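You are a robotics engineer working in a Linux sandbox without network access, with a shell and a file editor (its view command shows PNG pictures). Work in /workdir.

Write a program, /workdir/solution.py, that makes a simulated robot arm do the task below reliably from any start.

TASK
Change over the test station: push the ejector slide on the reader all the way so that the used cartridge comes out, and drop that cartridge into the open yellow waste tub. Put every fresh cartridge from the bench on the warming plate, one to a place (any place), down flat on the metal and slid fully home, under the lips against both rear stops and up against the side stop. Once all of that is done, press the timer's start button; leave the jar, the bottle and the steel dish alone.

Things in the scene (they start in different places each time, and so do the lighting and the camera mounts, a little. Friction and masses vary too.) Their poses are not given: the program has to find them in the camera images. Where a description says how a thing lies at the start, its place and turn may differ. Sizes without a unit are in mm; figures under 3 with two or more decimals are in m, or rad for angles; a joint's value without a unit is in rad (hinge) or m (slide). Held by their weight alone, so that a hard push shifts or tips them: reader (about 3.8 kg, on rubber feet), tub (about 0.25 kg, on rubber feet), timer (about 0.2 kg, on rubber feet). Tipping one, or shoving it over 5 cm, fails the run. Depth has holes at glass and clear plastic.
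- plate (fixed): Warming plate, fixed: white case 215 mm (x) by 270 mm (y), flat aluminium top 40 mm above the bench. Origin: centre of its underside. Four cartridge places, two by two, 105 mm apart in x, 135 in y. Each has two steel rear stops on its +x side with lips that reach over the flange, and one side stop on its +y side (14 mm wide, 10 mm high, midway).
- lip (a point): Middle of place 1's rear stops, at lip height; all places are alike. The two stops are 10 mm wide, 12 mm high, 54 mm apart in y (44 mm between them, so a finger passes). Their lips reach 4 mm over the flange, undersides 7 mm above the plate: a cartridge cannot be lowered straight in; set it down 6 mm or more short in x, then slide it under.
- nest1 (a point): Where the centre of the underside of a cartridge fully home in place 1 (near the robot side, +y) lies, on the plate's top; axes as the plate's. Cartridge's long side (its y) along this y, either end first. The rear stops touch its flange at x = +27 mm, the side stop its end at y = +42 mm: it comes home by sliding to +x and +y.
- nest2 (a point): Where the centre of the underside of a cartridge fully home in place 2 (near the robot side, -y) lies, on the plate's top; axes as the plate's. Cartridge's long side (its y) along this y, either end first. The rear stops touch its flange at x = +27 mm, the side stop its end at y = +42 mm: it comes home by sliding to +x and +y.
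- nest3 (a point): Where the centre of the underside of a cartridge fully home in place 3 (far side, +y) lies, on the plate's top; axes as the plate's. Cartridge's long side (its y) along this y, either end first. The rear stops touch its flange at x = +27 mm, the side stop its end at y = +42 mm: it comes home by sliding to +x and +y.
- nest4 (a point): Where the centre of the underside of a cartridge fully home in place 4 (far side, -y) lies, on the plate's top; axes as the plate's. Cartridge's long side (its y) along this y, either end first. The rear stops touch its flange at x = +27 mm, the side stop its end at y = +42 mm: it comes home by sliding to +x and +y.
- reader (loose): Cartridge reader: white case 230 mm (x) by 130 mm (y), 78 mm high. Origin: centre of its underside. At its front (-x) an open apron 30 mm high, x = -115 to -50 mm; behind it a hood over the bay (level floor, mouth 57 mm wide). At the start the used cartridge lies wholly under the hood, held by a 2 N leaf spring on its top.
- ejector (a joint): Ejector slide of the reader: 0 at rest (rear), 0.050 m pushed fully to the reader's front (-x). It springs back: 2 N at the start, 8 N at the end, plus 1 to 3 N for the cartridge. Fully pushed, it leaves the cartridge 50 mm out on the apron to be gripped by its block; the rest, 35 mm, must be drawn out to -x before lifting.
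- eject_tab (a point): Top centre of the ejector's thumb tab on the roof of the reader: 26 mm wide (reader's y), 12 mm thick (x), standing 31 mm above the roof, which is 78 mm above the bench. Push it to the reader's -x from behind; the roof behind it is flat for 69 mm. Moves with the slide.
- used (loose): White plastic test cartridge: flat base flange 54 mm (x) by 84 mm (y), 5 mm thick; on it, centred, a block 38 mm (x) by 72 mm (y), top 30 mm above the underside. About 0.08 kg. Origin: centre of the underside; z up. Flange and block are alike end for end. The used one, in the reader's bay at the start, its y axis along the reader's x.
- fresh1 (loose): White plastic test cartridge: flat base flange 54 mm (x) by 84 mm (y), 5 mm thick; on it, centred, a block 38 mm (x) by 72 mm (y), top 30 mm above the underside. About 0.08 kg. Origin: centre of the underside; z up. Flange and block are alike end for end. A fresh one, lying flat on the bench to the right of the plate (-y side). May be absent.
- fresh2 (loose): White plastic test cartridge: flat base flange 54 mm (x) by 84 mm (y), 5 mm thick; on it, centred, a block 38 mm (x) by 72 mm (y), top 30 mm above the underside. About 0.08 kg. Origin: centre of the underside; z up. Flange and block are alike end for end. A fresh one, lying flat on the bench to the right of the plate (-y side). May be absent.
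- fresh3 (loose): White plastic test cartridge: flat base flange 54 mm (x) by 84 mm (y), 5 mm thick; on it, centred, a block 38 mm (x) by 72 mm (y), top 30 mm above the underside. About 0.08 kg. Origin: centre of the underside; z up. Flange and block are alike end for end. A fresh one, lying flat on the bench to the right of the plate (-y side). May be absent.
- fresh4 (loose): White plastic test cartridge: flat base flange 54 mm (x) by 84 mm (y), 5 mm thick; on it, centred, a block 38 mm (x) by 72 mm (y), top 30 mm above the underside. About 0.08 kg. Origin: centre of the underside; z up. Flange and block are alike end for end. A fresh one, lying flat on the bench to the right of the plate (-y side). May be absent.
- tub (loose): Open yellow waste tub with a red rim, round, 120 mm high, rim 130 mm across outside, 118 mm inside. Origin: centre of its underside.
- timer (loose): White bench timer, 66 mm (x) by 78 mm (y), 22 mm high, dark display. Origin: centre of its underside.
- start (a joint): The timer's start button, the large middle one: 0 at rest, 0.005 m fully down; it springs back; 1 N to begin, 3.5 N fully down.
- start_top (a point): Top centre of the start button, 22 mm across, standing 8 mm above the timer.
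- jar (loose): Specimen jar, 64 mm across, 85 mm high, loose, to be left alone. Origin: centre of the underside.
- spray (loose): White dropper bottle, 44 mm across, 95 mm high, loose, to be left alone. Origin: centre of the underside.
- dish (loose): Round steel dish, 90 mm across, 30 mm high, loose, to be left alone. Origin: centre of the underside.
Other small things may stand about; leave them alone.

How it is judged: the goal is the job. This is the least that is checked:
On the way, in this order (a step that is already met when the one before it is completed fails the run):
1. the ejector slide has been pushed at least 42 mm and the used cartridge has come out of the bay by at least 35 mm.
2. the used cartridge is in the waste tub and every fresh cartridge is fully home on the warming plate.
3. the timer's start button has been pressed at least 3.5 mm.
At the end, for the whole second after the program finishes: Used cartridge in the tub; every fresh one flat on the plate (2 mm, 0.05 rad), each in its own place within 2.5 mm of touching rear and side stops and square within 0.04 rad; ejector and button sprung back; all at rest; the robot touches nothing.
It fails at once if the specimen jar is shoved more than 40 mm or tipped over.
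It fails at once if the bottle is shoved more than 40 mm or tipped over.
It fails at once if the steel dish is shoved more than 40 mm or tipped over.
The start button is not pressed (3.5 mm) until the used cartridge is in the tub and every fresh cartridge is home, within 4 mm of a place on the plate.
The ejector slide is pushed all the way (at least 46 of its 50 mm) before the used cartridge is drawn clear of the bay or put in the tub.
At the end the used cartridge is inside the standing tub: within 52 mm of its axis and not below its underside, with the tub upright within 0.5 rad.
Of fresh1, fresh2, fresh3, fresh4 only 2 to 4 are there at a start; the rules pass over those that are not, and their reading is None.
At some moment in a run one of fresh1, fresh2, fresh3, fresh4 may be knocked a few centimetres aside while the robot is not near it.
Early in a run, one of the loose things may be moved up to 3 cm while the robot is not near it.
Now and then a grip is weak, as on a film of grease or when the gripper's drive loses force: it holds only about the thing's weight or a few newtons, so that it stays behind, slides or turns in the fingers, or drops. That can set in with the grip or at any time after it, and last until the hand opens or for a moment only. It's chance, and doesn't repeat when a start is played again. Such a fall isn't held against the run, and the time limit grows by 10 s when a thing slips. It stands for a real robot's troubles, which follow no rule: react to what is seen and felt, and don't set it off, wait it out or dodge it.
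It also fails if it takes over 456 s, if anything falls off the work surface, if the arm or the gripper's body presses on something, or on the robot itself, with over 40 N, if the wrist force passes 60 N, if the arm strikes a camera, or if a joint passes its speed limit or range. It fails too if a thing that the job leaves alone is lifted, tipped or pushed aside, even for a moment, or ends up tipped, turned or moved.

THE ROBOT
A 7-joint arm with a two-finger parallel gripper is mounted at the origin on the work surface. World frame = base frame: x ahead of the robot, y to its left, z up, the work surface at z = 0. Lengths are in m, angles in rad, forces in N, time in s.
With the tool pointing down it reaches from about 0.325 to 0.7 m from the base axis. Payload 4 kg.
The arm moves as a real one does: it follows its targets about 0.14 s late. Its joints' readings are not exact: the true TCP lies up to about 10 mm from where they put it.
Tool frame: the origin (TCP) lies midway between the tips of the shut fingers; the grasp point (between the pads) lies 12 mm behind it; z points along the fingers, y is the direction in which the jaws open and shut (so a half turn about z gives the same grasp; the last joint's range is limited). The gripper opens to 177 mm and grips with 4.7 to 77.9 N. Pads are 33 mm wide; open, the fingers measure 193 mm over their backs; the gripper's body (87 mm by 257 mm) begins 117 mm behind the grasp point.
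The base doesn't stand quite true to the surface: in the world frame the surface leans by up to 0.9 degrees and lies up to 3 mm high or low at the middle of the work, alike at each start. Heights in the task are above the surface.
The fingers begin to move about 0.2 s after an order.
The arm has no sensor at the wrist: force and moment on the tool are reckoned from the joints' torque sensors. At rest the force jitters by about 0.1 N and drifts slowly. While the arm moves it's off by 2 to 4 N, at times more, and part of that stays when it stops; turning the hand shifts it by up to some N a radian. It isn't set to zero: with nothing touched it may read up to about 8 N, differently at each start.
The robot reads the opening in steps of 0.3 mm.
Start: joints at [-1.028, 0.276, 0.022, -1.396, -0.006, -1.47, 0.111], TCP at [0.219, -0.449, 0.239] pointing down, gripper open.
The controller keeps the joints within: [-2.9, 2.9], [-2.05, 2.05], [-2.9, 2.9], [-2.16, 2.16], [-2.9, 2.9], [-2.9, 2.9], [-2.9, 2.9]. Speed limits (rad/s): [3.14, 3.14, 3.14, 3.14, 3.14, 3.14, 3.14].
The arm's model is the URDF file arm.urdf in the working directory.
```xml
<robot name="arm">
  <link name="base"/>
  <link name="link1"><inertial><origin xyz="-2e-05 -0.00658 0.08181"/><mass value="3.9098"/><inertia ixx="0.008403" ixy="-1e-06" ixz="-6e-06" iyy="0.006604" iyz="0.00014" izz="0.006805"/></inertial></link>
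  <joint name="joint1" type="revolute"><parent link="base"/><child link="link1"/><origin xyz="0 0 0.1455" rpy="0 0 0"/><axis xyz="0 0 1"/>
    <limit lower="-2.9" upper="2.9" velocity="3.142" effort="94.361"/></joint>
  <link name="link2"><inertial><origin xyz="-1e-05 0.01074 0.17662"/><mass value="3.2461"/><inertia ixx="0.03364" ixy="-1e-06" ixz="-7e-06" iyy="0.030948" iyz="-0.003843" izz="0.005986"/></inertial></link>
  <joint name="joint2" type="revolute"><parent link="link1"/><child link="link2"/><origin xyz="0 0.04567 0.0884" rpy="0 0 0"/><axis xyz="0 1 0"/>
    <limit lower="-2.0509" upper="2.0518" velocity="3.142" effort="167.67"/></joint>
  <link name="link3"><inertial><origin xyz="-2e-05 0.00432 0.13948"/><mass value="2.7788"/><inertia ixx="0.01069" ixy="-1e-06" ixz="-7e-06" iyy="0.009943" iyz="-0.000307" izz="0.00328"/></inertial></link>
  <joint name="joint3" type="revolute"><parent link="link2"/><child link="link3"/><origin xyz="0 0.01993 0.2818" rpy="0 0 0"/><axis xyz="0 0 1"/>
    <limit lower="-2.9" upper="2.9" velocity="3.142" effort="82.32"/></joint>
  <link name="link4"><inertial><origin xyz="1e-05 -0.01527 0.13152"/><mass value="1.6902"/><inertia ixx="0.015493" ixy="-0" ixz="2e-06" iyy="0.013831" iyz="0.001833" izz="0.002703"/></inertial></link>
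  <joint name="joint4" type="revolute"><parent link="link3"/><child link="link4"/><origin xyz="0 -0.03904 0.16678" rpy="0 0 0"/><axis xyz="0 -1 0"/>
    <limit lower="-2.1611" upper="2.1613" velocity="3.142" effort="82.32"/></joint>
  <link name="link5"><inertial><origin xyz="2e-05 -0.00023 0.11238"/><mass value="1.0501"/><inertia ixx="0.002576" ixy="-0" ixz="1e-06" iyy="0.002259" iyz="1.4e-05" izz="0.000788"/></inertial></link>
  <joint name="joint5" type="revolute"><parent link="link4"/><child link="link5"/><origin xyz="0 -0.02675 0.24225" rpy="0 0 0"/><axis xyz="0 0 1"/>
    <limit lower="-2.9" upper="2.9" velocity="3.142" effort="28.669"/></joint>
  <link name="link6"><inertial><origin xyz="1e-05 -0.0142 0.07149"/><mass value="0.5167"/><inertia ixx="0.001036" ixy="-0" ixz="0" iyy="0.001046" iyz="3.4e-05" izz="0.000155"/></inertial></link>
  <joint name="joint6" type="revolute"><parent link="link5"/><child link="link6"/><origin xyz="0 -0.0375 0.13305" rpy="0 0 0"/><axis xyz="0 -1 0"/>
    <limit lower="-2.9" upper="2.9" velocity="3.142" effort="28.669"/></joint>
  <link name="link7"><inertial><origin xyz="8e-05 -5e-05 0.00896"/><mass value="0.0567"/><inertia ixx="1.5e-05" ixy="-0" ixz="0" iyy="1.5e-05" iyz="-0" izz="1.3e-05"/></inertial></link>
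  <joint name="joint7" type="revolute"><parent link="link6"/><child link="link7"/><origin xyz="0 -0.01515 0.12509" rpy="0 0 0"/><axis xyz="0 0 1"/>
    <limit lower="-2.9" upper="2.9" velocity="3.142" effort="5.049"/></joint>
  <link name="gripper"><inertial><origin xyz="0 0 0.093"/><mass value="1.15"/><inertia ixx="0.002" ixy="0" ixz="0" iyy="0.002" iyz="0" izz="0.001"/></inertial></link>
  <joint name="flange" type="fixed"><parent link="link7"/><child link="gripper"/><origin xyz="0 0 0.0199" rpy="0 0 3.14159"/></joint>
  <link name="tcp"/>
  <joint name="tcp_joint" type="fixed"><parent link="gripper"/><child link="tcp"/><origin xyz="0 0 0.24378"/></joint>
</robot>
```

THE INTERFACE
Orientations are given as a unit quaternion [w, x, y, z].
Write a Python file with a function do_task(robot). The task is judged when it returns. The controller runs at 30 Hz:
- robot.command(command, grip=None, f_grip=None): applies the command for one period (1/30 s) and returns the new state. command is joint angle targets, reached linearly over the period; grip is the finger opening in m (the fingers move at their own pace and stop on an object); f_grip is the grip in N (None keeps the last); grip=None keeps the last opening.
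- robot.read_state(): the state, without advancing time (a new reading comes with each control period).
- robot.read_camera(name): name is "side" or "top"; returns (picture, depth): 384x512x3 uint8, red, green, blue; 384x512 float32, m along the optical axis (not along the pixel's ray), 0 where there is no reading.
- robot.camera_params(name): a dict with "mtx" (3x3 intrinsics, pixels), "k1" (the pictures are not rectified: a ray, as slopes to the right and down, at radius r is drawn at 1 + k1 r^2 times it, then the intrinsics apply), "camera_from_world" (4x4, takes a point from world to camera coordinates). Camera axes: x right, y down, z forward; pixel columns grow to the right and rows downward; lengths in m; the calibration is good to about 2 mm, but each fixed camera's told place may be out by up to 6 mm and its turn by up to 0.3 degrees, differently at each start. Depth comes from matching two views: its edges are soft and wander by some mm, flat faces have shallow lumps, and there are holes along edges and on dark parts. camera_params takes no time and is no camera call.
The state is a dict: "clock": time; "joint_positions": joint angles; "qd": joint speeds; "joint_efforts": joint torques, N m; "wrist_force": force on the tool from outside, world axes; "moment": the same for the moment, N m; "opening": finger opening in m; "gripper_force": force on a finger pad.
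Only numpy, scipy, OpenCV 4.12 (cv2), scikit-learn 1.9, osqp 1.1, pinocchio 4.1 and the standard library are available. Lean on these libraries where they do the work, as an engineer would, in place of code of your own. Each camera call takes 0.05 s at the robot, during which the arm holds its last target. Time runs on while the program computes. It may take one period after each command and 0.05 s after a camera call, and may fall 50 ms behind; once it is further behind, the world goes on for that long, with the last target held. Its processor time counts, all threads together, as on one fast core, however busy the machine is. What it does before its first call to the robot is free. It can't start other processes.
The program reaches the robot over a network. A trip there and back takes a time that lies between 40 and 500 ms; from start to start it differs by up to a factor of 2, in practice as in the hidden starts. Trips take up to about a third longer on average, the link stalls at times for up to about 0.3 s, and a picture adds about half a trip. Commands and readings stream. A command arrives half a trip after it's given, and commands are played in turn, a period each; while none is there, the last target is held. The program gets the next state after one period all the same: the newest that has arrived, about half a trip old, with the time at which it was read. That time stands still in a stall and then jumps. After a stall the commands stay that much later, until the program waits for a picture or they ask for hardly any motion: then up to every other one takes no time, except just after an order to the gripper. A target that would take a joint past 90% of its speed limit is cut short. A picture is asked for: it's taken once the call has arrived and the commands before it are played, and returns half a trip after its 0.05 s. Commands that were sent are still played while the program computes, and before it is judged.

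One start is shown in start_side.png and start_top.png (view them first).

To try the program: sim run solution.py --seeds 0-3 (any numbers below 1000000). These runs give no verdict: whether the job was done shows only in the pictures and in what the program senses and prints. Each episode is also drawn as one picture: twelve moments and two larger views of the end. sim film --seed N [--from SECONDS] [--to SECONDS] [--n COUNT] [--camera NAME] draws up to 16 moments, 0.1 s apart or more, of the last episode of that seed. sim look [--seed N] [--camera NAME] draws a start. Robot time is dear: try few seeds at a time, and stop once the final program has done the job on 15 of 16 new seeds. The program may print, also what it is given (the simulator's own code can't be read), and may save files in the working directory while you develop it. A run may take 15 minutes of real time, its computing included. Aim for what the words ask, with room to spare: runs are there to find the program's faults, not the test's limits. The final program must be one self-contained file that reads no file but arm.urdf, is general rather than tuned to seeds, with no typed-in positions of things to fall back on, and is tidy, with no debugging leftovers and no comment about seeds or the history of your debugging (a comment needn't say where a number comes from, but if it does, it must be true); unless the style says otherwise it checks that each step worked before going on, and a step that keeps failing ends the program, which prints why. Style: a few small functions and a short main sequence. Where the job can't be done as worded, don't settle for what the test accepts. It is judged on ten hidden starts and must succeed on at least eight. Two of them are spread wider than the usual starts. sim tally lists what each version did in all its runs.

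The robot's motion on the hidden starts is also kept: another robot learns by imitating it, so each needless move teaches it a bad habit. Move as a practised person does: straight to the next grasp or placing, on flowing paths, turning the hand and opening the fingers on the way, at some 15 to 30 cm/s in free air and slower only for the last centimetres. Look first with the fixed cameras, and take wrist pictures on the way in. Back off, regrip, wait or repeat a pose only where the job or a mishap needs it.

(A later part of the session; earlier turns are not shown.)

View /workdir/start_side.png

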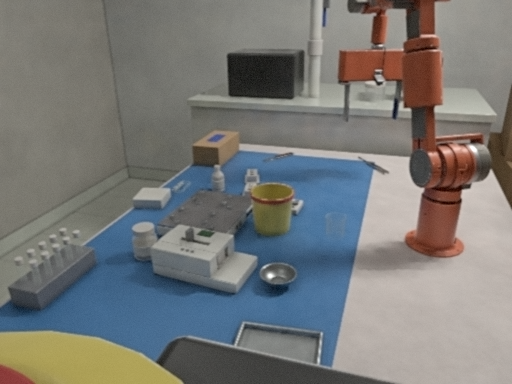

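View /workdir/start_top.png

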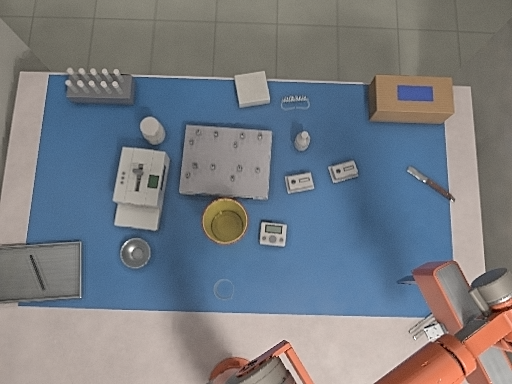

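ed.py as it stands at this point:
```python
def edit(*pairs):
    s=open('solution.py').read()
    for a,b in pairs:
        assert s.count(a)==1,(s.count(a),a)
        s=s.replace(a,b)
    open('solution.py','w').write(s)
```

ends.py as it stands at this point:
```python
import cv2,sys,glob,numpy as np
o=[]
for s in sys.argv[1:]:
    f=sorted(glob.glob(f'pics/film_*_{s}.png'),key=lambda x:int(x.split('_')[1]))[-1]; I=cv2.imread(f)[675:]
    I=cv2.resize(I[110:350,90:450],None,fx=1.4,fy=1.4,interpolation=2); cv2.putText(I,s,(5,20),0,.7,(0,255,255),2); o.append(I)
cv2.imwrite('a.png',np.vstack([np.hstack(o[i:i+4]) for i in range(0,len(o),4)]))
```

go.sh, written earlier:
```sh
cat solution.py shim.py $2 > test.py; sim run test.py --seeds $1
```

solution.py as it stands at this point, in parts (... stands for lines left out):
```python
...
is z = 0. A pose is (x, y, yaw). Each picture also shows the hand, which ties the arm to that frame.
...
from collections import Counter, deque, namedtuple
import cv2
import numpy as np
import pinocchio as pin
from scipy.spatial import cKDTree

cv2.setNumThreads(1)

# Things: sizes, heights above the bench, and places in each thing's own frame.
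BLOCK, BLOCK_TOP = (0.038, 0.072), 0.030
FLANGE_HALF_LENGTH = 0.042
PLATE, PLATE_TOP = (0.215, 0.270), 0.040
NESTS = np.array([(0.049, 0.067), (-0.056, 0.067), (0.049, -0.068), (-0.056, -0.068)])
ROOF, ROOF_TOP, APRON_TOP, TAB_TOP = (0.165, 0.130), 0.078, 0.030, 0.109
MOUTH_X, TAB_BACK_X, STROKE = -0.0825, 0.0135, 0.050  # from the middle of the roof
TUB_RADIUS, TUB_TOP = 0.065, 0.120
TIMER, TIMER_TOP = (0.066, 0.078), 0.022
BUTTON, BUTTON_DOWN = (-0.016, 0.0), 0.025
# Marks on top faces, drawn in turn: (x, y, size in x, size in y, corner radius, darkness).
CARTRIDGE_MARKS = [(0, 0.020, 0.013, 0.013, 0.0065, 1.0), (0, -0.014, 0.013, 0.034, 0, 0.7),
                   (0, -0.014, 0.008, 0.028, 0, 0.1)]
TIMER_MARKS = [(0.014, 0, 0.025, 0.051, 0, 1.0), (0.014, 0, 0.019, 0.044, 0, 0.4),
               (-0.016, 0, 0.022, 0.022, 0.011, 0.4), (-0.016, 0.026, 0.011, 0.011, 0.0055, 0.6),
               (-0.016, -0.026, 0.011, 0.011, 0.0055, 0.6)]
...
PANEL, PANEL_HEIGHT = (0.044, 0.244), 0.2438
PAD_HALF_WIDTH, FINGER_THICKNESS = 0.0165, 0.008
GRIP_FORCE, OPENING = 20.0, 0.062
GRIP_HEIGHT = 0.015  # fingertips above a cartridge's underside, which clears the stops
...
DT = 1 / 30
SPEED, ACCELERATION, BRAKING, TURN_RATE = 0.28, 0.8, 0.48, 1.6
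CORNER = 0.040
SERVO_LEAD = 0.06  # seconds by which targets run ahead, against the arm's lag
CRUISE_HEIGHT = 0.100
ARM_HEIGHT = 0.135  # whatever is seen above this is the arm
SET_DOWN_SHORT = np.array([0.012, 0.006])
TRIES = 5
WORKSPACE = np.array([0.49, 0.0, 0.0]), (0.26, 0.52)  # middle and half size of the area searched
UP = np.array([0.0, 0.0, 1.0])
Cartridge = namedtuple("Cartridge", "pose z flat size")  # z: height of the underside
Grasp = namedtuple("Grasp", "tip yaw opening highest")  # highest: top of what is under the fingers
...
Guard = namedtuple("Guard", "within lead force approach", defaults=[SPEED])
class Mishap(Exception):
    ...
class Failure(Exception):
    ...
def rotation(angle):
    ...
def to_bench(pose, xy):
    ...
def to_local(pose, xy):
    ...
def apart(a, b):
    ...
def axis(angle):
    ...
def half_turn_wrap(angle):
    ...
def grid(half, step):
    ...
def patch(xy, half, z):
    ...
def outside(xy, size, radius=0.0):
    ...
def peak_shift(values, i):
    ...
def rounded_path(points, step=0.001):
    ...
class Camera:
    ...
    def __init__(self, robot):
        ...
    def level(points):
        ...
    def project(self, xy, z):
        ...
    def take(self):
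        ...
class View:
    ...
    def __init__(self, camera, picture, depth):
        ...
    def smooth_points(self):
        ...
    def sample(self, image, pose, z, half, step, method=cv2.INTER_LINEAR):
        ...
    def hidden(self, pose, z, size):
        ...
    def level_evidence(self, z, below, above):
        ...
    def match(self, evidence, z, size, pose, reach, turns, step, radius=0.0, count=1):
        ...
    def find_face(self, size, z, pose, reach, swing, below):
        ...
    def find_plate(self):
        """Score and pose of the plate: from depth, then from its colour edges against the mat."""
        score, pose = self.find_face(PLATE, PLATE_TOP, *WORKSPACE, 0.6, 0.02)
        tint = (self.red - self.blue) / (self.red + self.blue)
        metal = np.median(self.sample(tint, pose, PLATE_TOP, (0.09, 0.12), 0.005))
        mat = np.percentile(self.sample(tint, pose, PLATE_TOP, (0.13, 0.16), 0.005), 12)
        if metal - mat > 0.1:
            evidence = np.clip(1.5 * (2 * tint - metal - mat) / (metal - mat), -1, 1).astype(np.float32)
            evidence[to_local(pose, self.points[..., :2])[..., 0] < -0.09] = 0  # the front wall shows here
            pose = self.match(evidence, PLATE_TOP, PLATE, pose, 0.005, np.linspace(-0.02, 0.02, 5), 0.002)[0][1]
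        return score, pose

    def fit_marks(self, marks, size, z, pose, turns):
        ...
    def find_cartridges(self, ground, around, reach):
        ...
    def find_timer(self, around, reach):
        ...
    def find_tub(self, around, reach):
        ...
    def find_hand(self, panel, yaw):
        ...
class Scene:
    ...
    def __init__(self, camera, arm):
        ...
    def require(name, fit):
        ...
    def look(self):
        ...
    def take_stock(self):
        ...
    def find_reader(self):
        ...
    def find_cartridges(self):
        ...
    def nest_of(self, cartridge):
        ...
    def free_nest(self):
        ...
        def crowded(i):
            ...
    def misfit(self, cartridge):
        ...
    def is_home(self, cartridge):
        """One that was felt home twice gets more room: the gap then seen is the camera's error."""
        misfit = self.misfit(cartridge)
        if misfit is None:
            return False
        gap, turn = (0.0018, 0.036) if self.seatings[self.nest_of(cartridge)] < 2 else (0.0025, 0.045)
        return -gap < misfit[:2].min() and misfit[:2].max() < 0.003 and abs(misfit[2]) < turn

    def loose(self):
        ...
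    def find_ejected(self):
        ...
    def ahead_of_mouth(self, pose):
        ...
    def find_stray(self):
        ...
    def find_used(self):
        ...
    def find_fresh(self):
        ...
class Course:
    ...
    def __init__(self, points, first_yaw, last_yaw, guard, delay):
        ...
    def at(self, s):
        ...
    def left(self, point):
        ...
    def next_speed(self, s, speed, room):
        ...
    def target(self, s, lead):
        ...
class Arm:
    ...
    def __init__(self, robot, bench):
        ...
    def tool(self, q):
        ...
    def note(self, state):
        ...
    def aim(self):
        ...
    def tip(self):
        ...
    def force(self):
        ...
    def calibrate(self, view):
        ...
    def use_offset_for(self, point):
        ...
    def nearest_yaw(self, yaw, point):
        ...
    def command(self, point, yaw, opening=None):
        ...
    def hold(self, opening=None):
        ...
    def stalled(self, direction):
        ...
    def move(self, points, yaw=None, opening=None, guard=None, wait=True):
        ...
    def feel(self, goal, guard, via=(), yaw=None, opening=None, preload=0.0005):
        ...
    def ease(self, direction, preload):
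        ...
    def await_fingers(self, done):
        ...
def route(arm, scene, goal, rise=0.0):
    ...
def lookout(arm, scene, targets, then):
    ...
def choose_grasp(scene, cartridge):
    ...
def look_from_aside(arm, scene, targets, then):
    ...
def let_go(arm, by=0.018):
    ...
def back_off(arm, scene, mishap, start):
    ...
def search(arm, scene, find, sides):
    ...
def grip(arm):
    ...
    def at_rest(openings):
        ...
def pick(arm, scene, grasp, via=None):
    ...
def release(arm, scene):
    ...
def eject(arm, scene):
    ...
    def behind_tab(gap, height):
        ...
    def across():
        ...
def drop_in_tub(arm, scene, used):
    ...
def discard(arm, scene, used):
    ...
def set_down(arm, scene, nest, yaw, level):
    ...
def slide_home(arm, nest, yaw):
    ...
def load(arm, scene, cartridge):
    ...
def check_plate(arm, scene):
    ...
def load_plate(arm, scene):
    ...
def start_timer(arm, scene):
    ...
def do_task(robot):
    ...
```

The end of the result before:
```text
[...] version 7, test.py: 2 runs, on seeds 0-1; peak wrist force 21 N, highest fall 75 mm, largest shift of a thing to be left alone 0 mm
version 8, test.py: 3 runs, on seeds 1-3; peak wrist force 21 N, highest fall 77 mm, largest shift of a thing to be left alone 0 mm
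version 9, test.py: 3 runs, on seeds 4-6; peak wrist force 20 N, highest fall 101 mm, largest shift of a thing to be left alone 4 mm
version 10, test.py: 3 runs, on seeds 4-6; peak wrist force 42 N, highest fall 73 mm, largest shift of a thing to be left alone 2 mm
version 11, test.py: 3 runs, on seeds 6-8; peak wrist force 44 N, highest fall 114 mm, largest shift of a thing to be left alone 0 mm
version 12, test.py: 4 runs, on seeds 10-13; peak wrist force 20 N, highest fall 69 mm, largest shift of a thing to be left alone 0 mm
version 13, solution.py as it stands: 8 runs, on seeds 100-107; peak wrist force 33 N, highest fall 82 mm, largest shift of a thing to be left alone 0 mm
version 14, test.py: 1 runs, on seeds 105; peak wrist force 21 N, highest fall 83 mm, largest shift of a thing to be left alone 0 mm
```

```bash
cd /workdir && cat -n solution.py | sed -n 940,1060p; cat rp.py; cat go.sh
```

```text
   940	def load(arm, scene, cartridge):
   941	    """Bring one fresh cartridge home from wherever it lies."""
   942	    grasp = choose_grasp(scene, cartridge)
   943	    own, misfit = scene.nest_of(cartridge), scene.misfit(cartridge)
   944	    pick(arm, scene, grasp)
   945	    index = scene.free_nest() if own is None else own
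   946	    nest = scene.nests[index]
   947	    yaw = arm.nearest_yaw(nest[2] + grasp.yaw - cartridge.pose[2], nest)
   948	    can_slide = misfit is not None and np.all(abs(misfit + (0.008, 0.008, 0)) < (0.011, 0.011, 0.1))
   949	    if not can_slide:
   950	        if misfit is not None and -0.010 < misfit[0] + FLANGE_HALF_LENGTH * abs(np.sin(misfit[2])) < 0.02:
   951	            arm.move([arm.aim - 0.012 * axis(nest[2])])  # out from under the lips
   952	        set_down(arm, scene, nest, yaw, cartridge.flat)
   953	    scene.seatings[index] += slide_home(arm, nest, yaw)
   954	    release(arm, scene)
   955	    scene.taken.add(index)
   956	
   957	
   958	def check_plate(arm, scene):
   959	    """Look at the filled nests, and at the tub if need be, from a place on the way to the timer."""
   960	    targets = [np.r_[to_bench(scene.nests[i], (x, y)), PLATE_TOP + BLOCK_TOP]
   961	               for i in scene.taken or range(len(NESTS)) for x in (-0.019, 0.019) for y in (-0.036, 0, 0.036)]
   962	    if not scene.discarded:
   963	        targets += list(patch(scene.tub, 0.03, 0.02))
   964	    look_from_aside(arm, scene, targets, to_bench(scene.timer, BUTTON))
   965	
   966	
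   967	def load_plate(arm, scene):
   968	    """Load cartridges until a picture shows them all home."""
   969	    for _ in range(scene.count + 2 * TRIES):
   970	        if not scene.loose():
   971	            check_plate(arm, scene)
   972	            if not scene.loose() and len(scene.cartridges) >= scene.count:
   973	                worst = np.abs([scene.misfit(cartridge) for cartridge in scene.cartridges]).max(0)
   974	                print(f"{len(scene.cartridges)} of {scene.count} cartridges seen home, "
   975	                      f"within {1000 * worst[:2].max():.1f} mm and {worst[2]:.3f} rad")
   976	                return
   977	        cartridge = search(arm, scene, scene.find_fresh, (-1, 1))
   978	        if cartridge is None:
   979	            if len(scene.cartridges) < scene.count:
   980	                raise Failure("a fresh cartridge is lost")
   981	            continue
   982	        try:
   983	            load(arm, scene, cartridge)
   984	        except Mishap as mishap:
   985	            back_off(arm, scene, mishap, cartridge.pose)
   986	            scene.cartridges += filter(None, [scene.find_stray()])
   987	    raise Failure("the fresh cartridges do not all go home")
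   988	
   989	
   990	def start_timer(arm, scene):
   991	    """Press the start button with shut fingers until it bottoms."""
   992	    if not scene.discarded:
   993	        raise Failure("the used cartridge is not in the tub")
   994	    for _ in range(TRIES):
   995	        down = np.r_[to_bench(scene.timer, BUTTON), BUTTON_DOWN]
   996	        bottomed = arm.feel(down, Guard(0.006, 0.002, 5.0), route(arm, scene, down), opening=0.0)
   997	        pressed = bottomed and abs(arm.tip[2] - BUTTON_DOWN) < 0.0035
   998	        arm.move([arm.aim + 0.05 * UP])
   999	        if pressed:
  1000	            return
  1001	        print("the start button did not go down")
  1002	        look_from_aside(arm, scene, patch(scene.timer, 0.04, TIMER_TOP), down)
  1003	    raise Failure("the timer does not start")
  1004	
  1005	
  1006	def do_task(robot):
  1007	    try:
  1008	        camera = Camera(robot)
  1009	        arm = Arm(robot, camera.bench)
  1010	        scene = Scene(camera, arm)
  1011	        used = eject(arm, scene)
  1012	        scene.take_stock()
  1013	        discard(arm, scene, used)
  1014	        load_plate(arm, scene)
  1015	        start_timer(arm, scene)
  1016	        scene.look()
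  1017	        if scene.loose():  # knocked aside at the last moment
  1018	            load_plate(arm, scene)
  1019	        print("the station is changed over and the timer started")
  1020	    except (Mishap, Failure) as reason:
  1021	        print("stopped:", reason)
from lg import *
def replay(k,upto):
    L,r,c,a=get(k); sc=S.Scene(c,a)
    for im,st in L['pics'][1:upto+1]:
        r.im,r.st=im,st; sc.look(); a.q=st['joint_positions'].copy(); T=a.tool(a.q); a.target=T.translation; a.yaw=np.arctan2(*T.rotation[1::-1,1])
    return sc,a
if __name__=='__main__':
    o=[]
    for k,j in ((9,7),(9,8),(8,4),(5,8)):
        sc,a=replay(k,j); I=np.zeros((600,900,3),np.uint8); P=sc.surface.reshape(-1,3); P=P[P[:,2]>.02]; P=P[np.argsort(P[:,2])]
        for p in P: cv2.circle(I,(int(450-p[1]*900),int(750-p[0]*900)),1,(0,0,255) if p[2]>.075 else (120,120,120),-1)
        cv2.circle(I,(int(450-a.aim[1]*900),int(750-a.aim[0]*900)),6,(0,255,0)); o.append(I)
    cv2.imwrite('a.png',np.vstack([np.hstack(o[:2]),np.hstack(o[2:])]))
cat solution.py shim.py $2 > test.py; sim run test.py --seeds $1
```

```bash
cd /workdir && python - <<'E'
from ed import edit
edit(
('''NESTS = np.array([(0.049, 0.067), (-0.056, 0.067), (0.049, -0.068), (-0.056, -0.068)])''',
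 '''NESTS = np.array([(x, y) for y in (0.0668, -0.0682) for x in (0.0494, -0.0556)])'''),
('''"""Score and pose of the plate: from depth, then from its colour edges against the mat."""''',
 '''"""Score and pose of the plate: the mean of its depth outline and its colour edges on the mat."""'''),
('''            pose = self.match(evidence, PLATE_TOP, PLATE, pose, 0.005, np.linspace(-0.02, 0.02, 5), 0.002)[0][1]
''','''            turns = np.linspace(-0.02, 0.02, 5)
            pose = (pose + self.match(evidence, PLATE_TOP, PLATE, pose, 0.005, turns, 0.002)[0][1]) / 2
'''),
('''"""One that was felt home twice gets more room: the gap then seen is the camera's error."""''',
 '''"""Each time one is felt home against its stops, more of the misfit seen is put down to the camera."""'''),
('''        gap, turn = (0.0018, 0.036) if self.seatings[self.nest_of(cartridge)] < 2 else (0.0025, 0.045)
''','''        seatings = min(self.seatings[self.nest_of(cartridge)], 2)
        gap, turn = ((0.0015, 0.025), (0.002, 0.045), (0.0025, 0.055))[seatings]
'''))
E
cat > t9.py <<'E'
from rp import *
np.set_printoptions(precision=1)
m=[];sc_=[]
for k in (3,4,5,6,12,13,14,15,16,17,18,19,20):
    L,r,c,a=get(k); sc=S.Scene(c,a); vs=[S.View(c,*p[0]) for p in L['pics'][-2:]]
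    cs=[(v,x) for v in vs for x in v.find_cartridges(.04,sc.plate,.14)]
    mm=[sc.misfit(x)*1e3 for v,x in cs]; m+=mm
    print(k,len(cs),np.min(mm,0),np.max(mm,0),[round(v.fit_marks(S.CARTRIDGE_MARKS,S.BLOCK,.07,x.pose,(0,np.pi))[0],2) for v,x in cs])
m=np.array(m);print(m.mean(0),m.std(0))
E
python t9.py; awk 'length>112' solution.py
```

```text
3 6 [ -0.5  -0.4 -10.7] [-0.3  0.3  4. ] [0.97, 0.92, 0.95, 0.95, 0.93, 0.87]
4 4 [ -0.4  -0.5 -14.3] [-0.2 -0.1 -1.8] [0.93, 0.95, 0.96, 0.94]
5 8 [  0.7  -0.6 -12. ] [ 0.8 -0.2  7.9] [0.94, 0.94, 0.94, 0.93, 0.94, 0.94, 0.93, 0.94]
6 7 [-0.4 -0.2 -2.8] [-0.2  0.4  7.7] [0.98, 0.96, 0.96, 0.97, 0.98, 0.97, 0.97]
12 4 [  0.1   0.2 -18.2] [ 0.4  0.4 -3.7] [0.96, 0.92, 0.93, 0.97]
13 4 [-0.1 -0.  -5.1] [0.5 0.1 0.6] [0.93, 0.9, 0.9, 0.93]
14 6 [ -0.6   0.2 -18.8] [  0.2   0.7 -15.2] [0.96, 0.96, 0.95, 0.96, 0.96, 0.95]
15 5 [-0.9  0.   9.8] [-0.4  0.3 17.7] [0.97, 0.96, 0.97, 0.97, 0.97]
16 4 [-0.1 -0.4 -9.1] [ 0.1 -0.1 -7.5] [0.96, 0.96, 0.96, 0.96]
17 3 [ 0.1  0.3 -3.2] [0.3 0.5 7.3] [0.97, 0.97, 0.97]
18 7 [ -0.2  -0.3 -28.7] [ 0.3  0.4 -6.1] [0.93, 0.93, 0.92, 0.94, 0.92, 0.93, 0.94]
19 8 [  0.1  -0.3 -14. ] [0.7 0.5 7.5] [0.96, 0.93, 0.93, 0.96, 0.96, 0.92, 0.95, 0.94]
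20 7 [-1.2 -0.8 -8.1] [-0.   0.2 36.6] [0.93, 0.92, 0.86, 0.88, 0.88, 0.93, 0.86]
[-0.   0.  -2.9] [ 0.5  0.3 12.8]
```

```bash
cd /workdir && sim run solution.py --seeds 200-203 && python ends.py 200 201 202 203
```

```text
seed 200: ran (71.5 s, 0.69 s of it while the program computed)
  peaks (forces smoothed over 0.04 s; joint_speed as a share of its limit): {'wrist_N': 54.29, 'joint_speed': 0.54}
  printed:
    the hand ran into something
    4 of 4 cartridges seen home, within 0.8 mm and 0.019 rad
    the station is changed over and the timer started
seed 201: ran (56.48 s, 0.81 s of it while the program computed)
  peaks (forces smoothed over 0.04 s; joint_speed as a share of its limit): {'wrist_N': 17.56, 'joint_speed': 0.43}
  printed:
    3 of 3 cartridges seen home, within 0.5 mm and 0.015 rad
    the station is changed over and the timer started
seed 202: ran (71.18 s, 0.92 s of it while the program computed)
  peaks (forces smoothed over 0.04 s; joint_speed as a share of its limit): {'wrist_N': 30.35, 'joint_speed': 0.65}
  printed:
    the cartridge slipped from the fingers
    the cartridge slipped from the fingers
    3 of 3 cartridges seen home, within 1.0 mm and 0.010 rad
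    the station is changed over and the timer started
seed 203: ran (44.14 s, 0.39 s of it while the program computed)
  peaks (forces smoothed over 0.04 s; joint_speed as a share of its limit): {'wrist_N': 25.66, 'joint_speed': 0.43}
  printed:
    2 of 2 cartridges seen home, within 0.4 mm and 0.017 rad
    the station is changed over and the timer started
seed 200 drawn, picture: /workdir/pics/film_43_200.png
seed 201 drawn, picture: /workdir/pics/film_43_201.png
seed 202 drawn, picture: /workdir/pics/film_43_202.png
seed 203 drawn, picture: /workdir/pics/film_43_203.png
4 run
```

View /workdir/pics/film_43_200.png

```bash
cd /workdir && cat shim.py vv.py lg.py v.py
```

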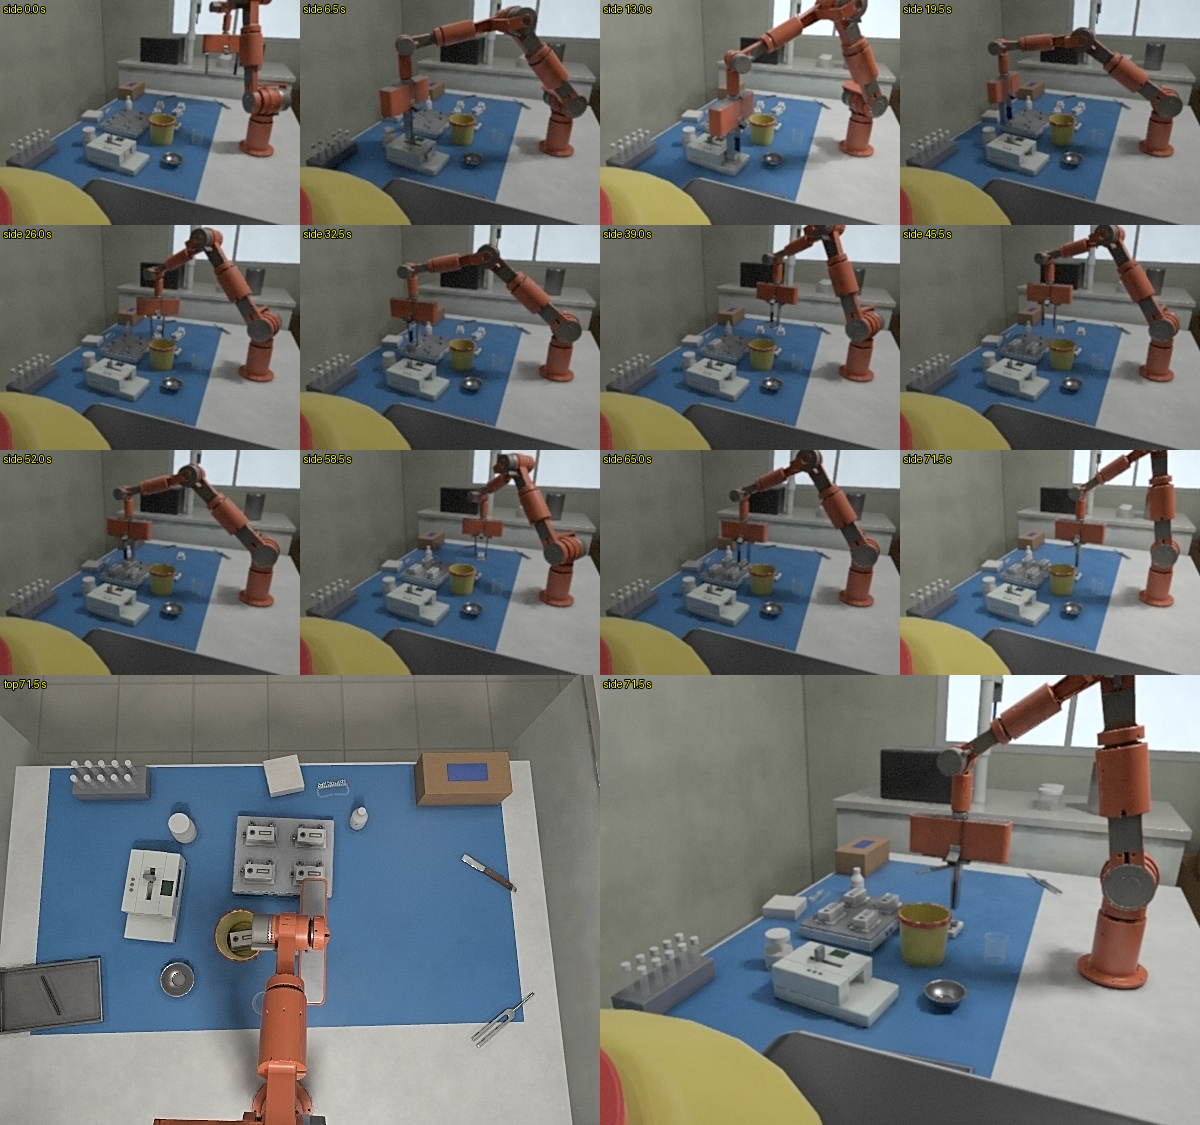

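```text

# ---- test shim
import pickle as _pk, os as _os, builtins as _b
_log=dict(cmd=[],pics=[],ev=[]); _ctx={}
class _R:
    def __init__(s,r): s.r=r
    def __getattr__(s,n): return getattr(s.r,n)
    def command(s,q,g=None,f=None):
        a=_ctx['arm']
        if 'hack' in globals(): g,f=hack(a,g,f)
        st=s.r.command(q,g,f); _log['cmd'].append((st,np.array(q),a.target.copy(),a.offset.copy(),g)); return st
    def read_camera(s,n):
        im=s.r.read_camera(n); _log['pics'].append((im,s.r.read_state())); return im
def _f(x): return np.array2string(np.asarray(x,float)*1e3,precision=1,suppress_small=True)
_V=0
def _t(): return '%.1f'%_ctx['r'].read_state()['clock']
def print(*a): _b.print(_t(),*a)
_ai=Arm.__init__
def _i(s,*a): _ctx['arm']=s; _ai(s,*a)
Arm.__init__=_i
_si=Scene.__init__
def _i2(s,*a): _ctx['scene']=s; _si(s,*a); print('n',s.count,'plate',_f(s.plate),'reader',_f(s.reader),'tub',_f(s.tub),'timer',_f(s.timer))
Scene.__init__=_i2
_fe=Arm.feel
def _feel(s,goal,guard,via=(),*a,**k):
    b=via[-1] if len(via) else s.aim; d=(goal-b)/np.linalg.norm(goal-b); t0=_t(); f0=s.force
    r=_fe(s,goal,guard,via,*a,**k); (print if _V or not r else id if 0 else (lambda *a:0))(' feel from',t0,r,'past %.1f'%((s.tip-goal)@d*1e3),_f(s.tip-goal),'dF',(s.force-f0).round(1),'op %.1f'%(s.state['opening']*1e3)); return r
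Arm.feel=_feel
_ca=Arm.calibrate
def _c(s,v):
    n=len(s.sightings); r=_ca(s,v); (print if _V or len(s.sightings)==n else (lambda *a:0))(' look',_f(s.tip),'%.2f'%s.delay,_f(s.sightings[-1][1]) if len(s.sightings)>n else None); return r
Arm.calibrate=_c
_fc=Scene.find_cartridges
def _fc2(s):
    _fc(s); (print if any(s.nest_of(c) is not None for c in s.cartridges) else (lambda *a:0))('  ',s.taken,'T' if s.discarded else '',*[('N%d'%s.nest_of(c)+_f(s.misfit(c))) if s.misfit(c) is not None else _f(np.r_[c.pose[:2],c.z]) for c in s.cartridges])
Scene.find_cartridges=_fc2
_fj=Scene.find_ejected
def _fj2(s):
    c=_fj(s); print(' ejected',c and (_f(to_local(s.reader,c.pose[:2])-(MOUTH_X,0)),round(half_turn_wrap(c.pose[2]-s.reader[2]-np.pi/2),3))); return c
Scene.find_ejected=_fj2
_do=do_task
def do_task(robot):
    _ctx['r']=robot; _log['p']=robot.camera_params('top')
    try: _do(_R(robot))
    finally:
        _log['bench']=_ctx['arm'].bench.homogeneous
        k=len([f for f in _os.listdir('data') if f.startswith('run')]); _pk.dump(_log,open(f'data/run{k}.pkl','wb')); print('log',k)
_V=1
from off import *
import sys
def get(k):
    L=pickle.load(open(f'data/run{k}.pkl','rb')); r=Fake(L['p'],*L['pics'][0]); c=S.Camera(r); a=S.Arm(r,c.bench); return L,r,c,a
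if __name__=='__main__':
    np.set_printoptions(precision=1)
    L,r,c,a=get(sys.argv[1]); t0,t1,n=float(sys.argv[2]),float(sys.argv[3]),int(sys.argv[4])
    for st,q,t,o,g in L['cmd'][::n]:
        if t0<=st['clock']<=t1:
            p=a.tool(st['joint_positions']).translation
            print('%.2f'%st['clock'],(t+o)*1e3,(p+o)*1e3,st['wrist_force'],'%.1f %.1f'%(st['opening']*1e3,st['gripper_force']))
    cv2.imwrite('a.png',np.vstack([np.hstack([cv2.resize(L['pics'][min(j,len(L['pics'])-1)][0][0][90:320,50:420,::-1],None,fx=1.35,fy=1.35,interpolation=2) for j in range(i,i+4)]) for i in range(0,len(L['pics']),4)]))
from lg import *
o=[]
for a_ in sys.argv[1:]:
    k,j=map(int,a_.split(':')); L,r,c,a=get(k); im=L['pics'][j][0]; v=S.View(c,*im)
    h=cv2.applyColorMap(np.clip(np.nan_to_num(v.height)/.13*255,0,255).astype(np.uint8),cv2.COLORMAP_TURBO)
    o.append(np.hstack([cv2.resize(x[110:330,50:400],None,fx=1.45,fy=1.45,interpolation=2) for x in (im[0][...,::-1],h)]))
o+=[o[0]*0]*(len(o)%2)
cv2.imwrite('a.png',np.vstack([np.hstack(o[i:i+2]) for i in range(0,len(o),2)]))
```

```bash
cd /workdir && sim film --seed 200 --from 15 --to 27 --n 16 --camera top
```

```text
picture: /workdir/pics/part_1_200.png
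```

View /workdir/pics/part_1_200.png

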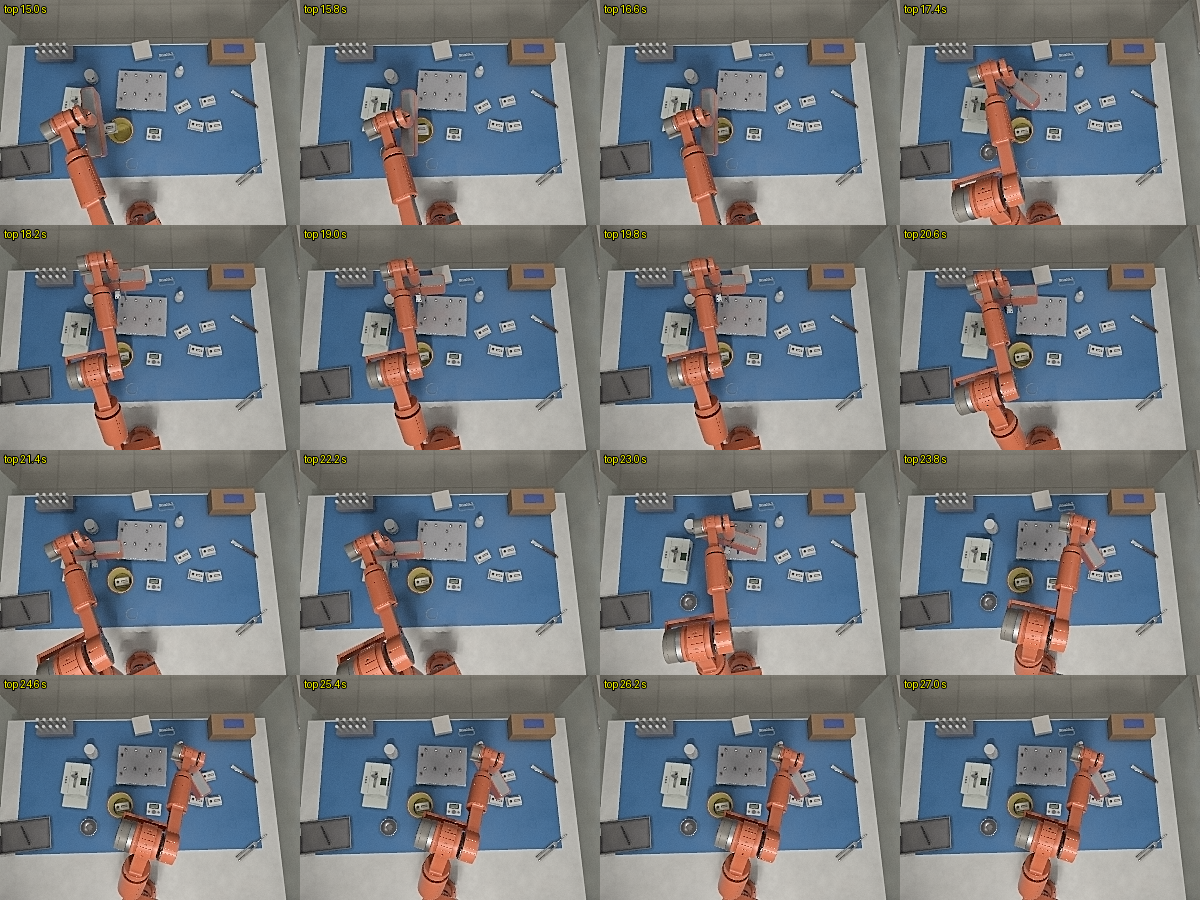

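```bash
cd /workdir && sh go.sh 200-200 vv.py | head -60
```

```text
seed 200: ran (72.28 s, 0.84 s of it while the program computed)
  peaks (forces smoothed over 0.04 s; joint_speed as a share of its limit): {'wrist_N': 19.96, 'joint_speed': 0.43}
  printed:
    0.7  look [ 227.  -449.9  238.6] 0.28 [ 2.7 -1.2  2.8]
    0.7 n 4 plate [655.4 -21.1 -60. ] reader [ 579.3  323.2 -124.2] tub [432.   88.3   0. ] timer [ 416.4  -80.2 -115. ]
    5.0  look [613.1 322.8 133.4] 0.35 [-7.4  3.2  2.2]
    7.5  feel from 5.1 True past -2.8 [ 1.9 -3.6  2.7] dF [ 9.3  1.5 11.3] op 0.5
    8.8  look [573.3 322.4 112.9] 0.40 [-8.5  2.4 -1.1]
    8.9  ejected ('[-9.2  0.8]', np.float64(0.0))
    12.3  look [473.  334.5  46.4] 0.44 [-7.5 -0.5  1.7]
    15.7  look [434.4 107.7 139.8] 0.45 [-5.7  1.9  2.9]
    19.1 a finger came down on something
    21.9  look [584.5 162.9 100. ] 0.47 [-6.2  2.5  1.4]
    26.7  look [ 568.4 -242.7   15. ] 0.46 [-1.6  1.5  1.9]
    29.7  feel from 26.9 True past -0.8 [ 0.4 -0.9  0.8] dF [-1. -0.  4.] op 38.1
    30.6  feel from 29.7 True past -1.8 [-0.4 -1.7  0.1] dF [ 0.6 -4.4 -1. ] op 38.1
    31.9  feel from 30.6 True past 0.7 [ 0.2 -8.1  0.5] dF [-6.8 -1.9  4.9] op 38.1
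    32.7  look [711.3  46.2  55.6] 0.46 [-5.8  2.2  4.5]
    37.7  look [ 458.3 -308.2   16. ] 0.48 [-3.6  3.5  3.1]
    37.8    {0} T N0[  0.2  -0.5 -16.4]
    41.0  feel from 37.9 True past -1.7 [0.6 0.3 1.7] dF [-0.5  1.2  4.8] op 37.8
    42.0  feel from 41.0 True past 0.0 [-0.5  0.1  0.1] dF [-0.7 -5.5 -2.6] op 37.8
    43.2  feel from 42.0 True past 0.7 [ 0.3 -8.   0.5] dF [-7.3 -3.3  5.1] op 37.8
    43.9  look [606.3  52.6  55.4] 0.45 [-6.3  3.3  3. ]
    48.9  look [ 594.5 -382.8   14.7] 0.46 [-0.4  2.   2. ]
    48.9    {0, 1} T N1[  0.6  -0.2 -13.9] N0[  0.3  -0.6 -16.6]
    51.8  feel from 49.0 True past -1.6 [0.5 0.3 1.6] dF [-0.6  2.2  5.1] op 37.8
    52.8  feel from 51.8 True past -1.4 [ 0.3 -1.4  0.2] dF [-0.4 -4.4  2.6] op 37.8
    53.8  feel from 52.8 True past -0.6 [-1.1 -8.   0.5] dF [-5.6 -3.  -1.7] op 37.8
    54.7  look [701.7 -88.2  55.1] 0.50 [-5.8  0.9  4. ]
    59.7  look [ 456.  -406.8   14.8] 0.49 [0.2 3.3 2.5]
    59.8    {0, 1, 2} T N1[  0.6  -0.2 -14. ] N2[ -0.3  -0.3 -19.6] N0[  0.3  -0.6 -16.9]
    62.8  feel from 59.9 True past -1.2 [ 0.4 -0.1  1.2] dF [0.2 0.2 6.2] op 37.8
    64.0  feel from 62.8 True past -2.4 [ 0.2 -2.4  0.3] dF [-0.6 -4.4 -0. ] op 37.8
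    65.0  feel from 64.0 True past -0.7 [-1.2 -8.3  0.4] dF [-3.5  2.6 -0.1] op 37.8
    65.7  look [595.5 -87.1  55.8] 0.46 [-5.1  3.9  4.8]
    67.9  look [378.7 -79.2 100.6] 0.46 [-1.4  1.5  3.5]
    67.9    {0, 1, 2, 3} T N1[ 0.8 -0.4 -5.6] N2[ -0.3   0.  -15.7] N0[  0.1  -0.7 -17.4] N3[ 0.4 -0.2 -9.6]
    67.9 4 of 4 cartridges seen home, within 0.8 mm and 0.017 rad
    69.4  feel from 67.9 True past -0.6 [2.6 0.7 0.6] dF [-0.5  2.9  9.9] op 0.5
    70.7  look [399.3 -77.8  72.6] 0.44 [-3.3  1.4  0.2]
    70.7    {0, 1, 2, 3} T N1[ 0.8 -0.4 -5.4] N2[ -0.4   0.  -12.4] N0[  0.2  -0.6 -17.4]
    70.7 the station is changed over and the timer started
    70.8 log 21
seed 200 drawn, picture: /workdir/pics/film_44_200.png
1 run
```

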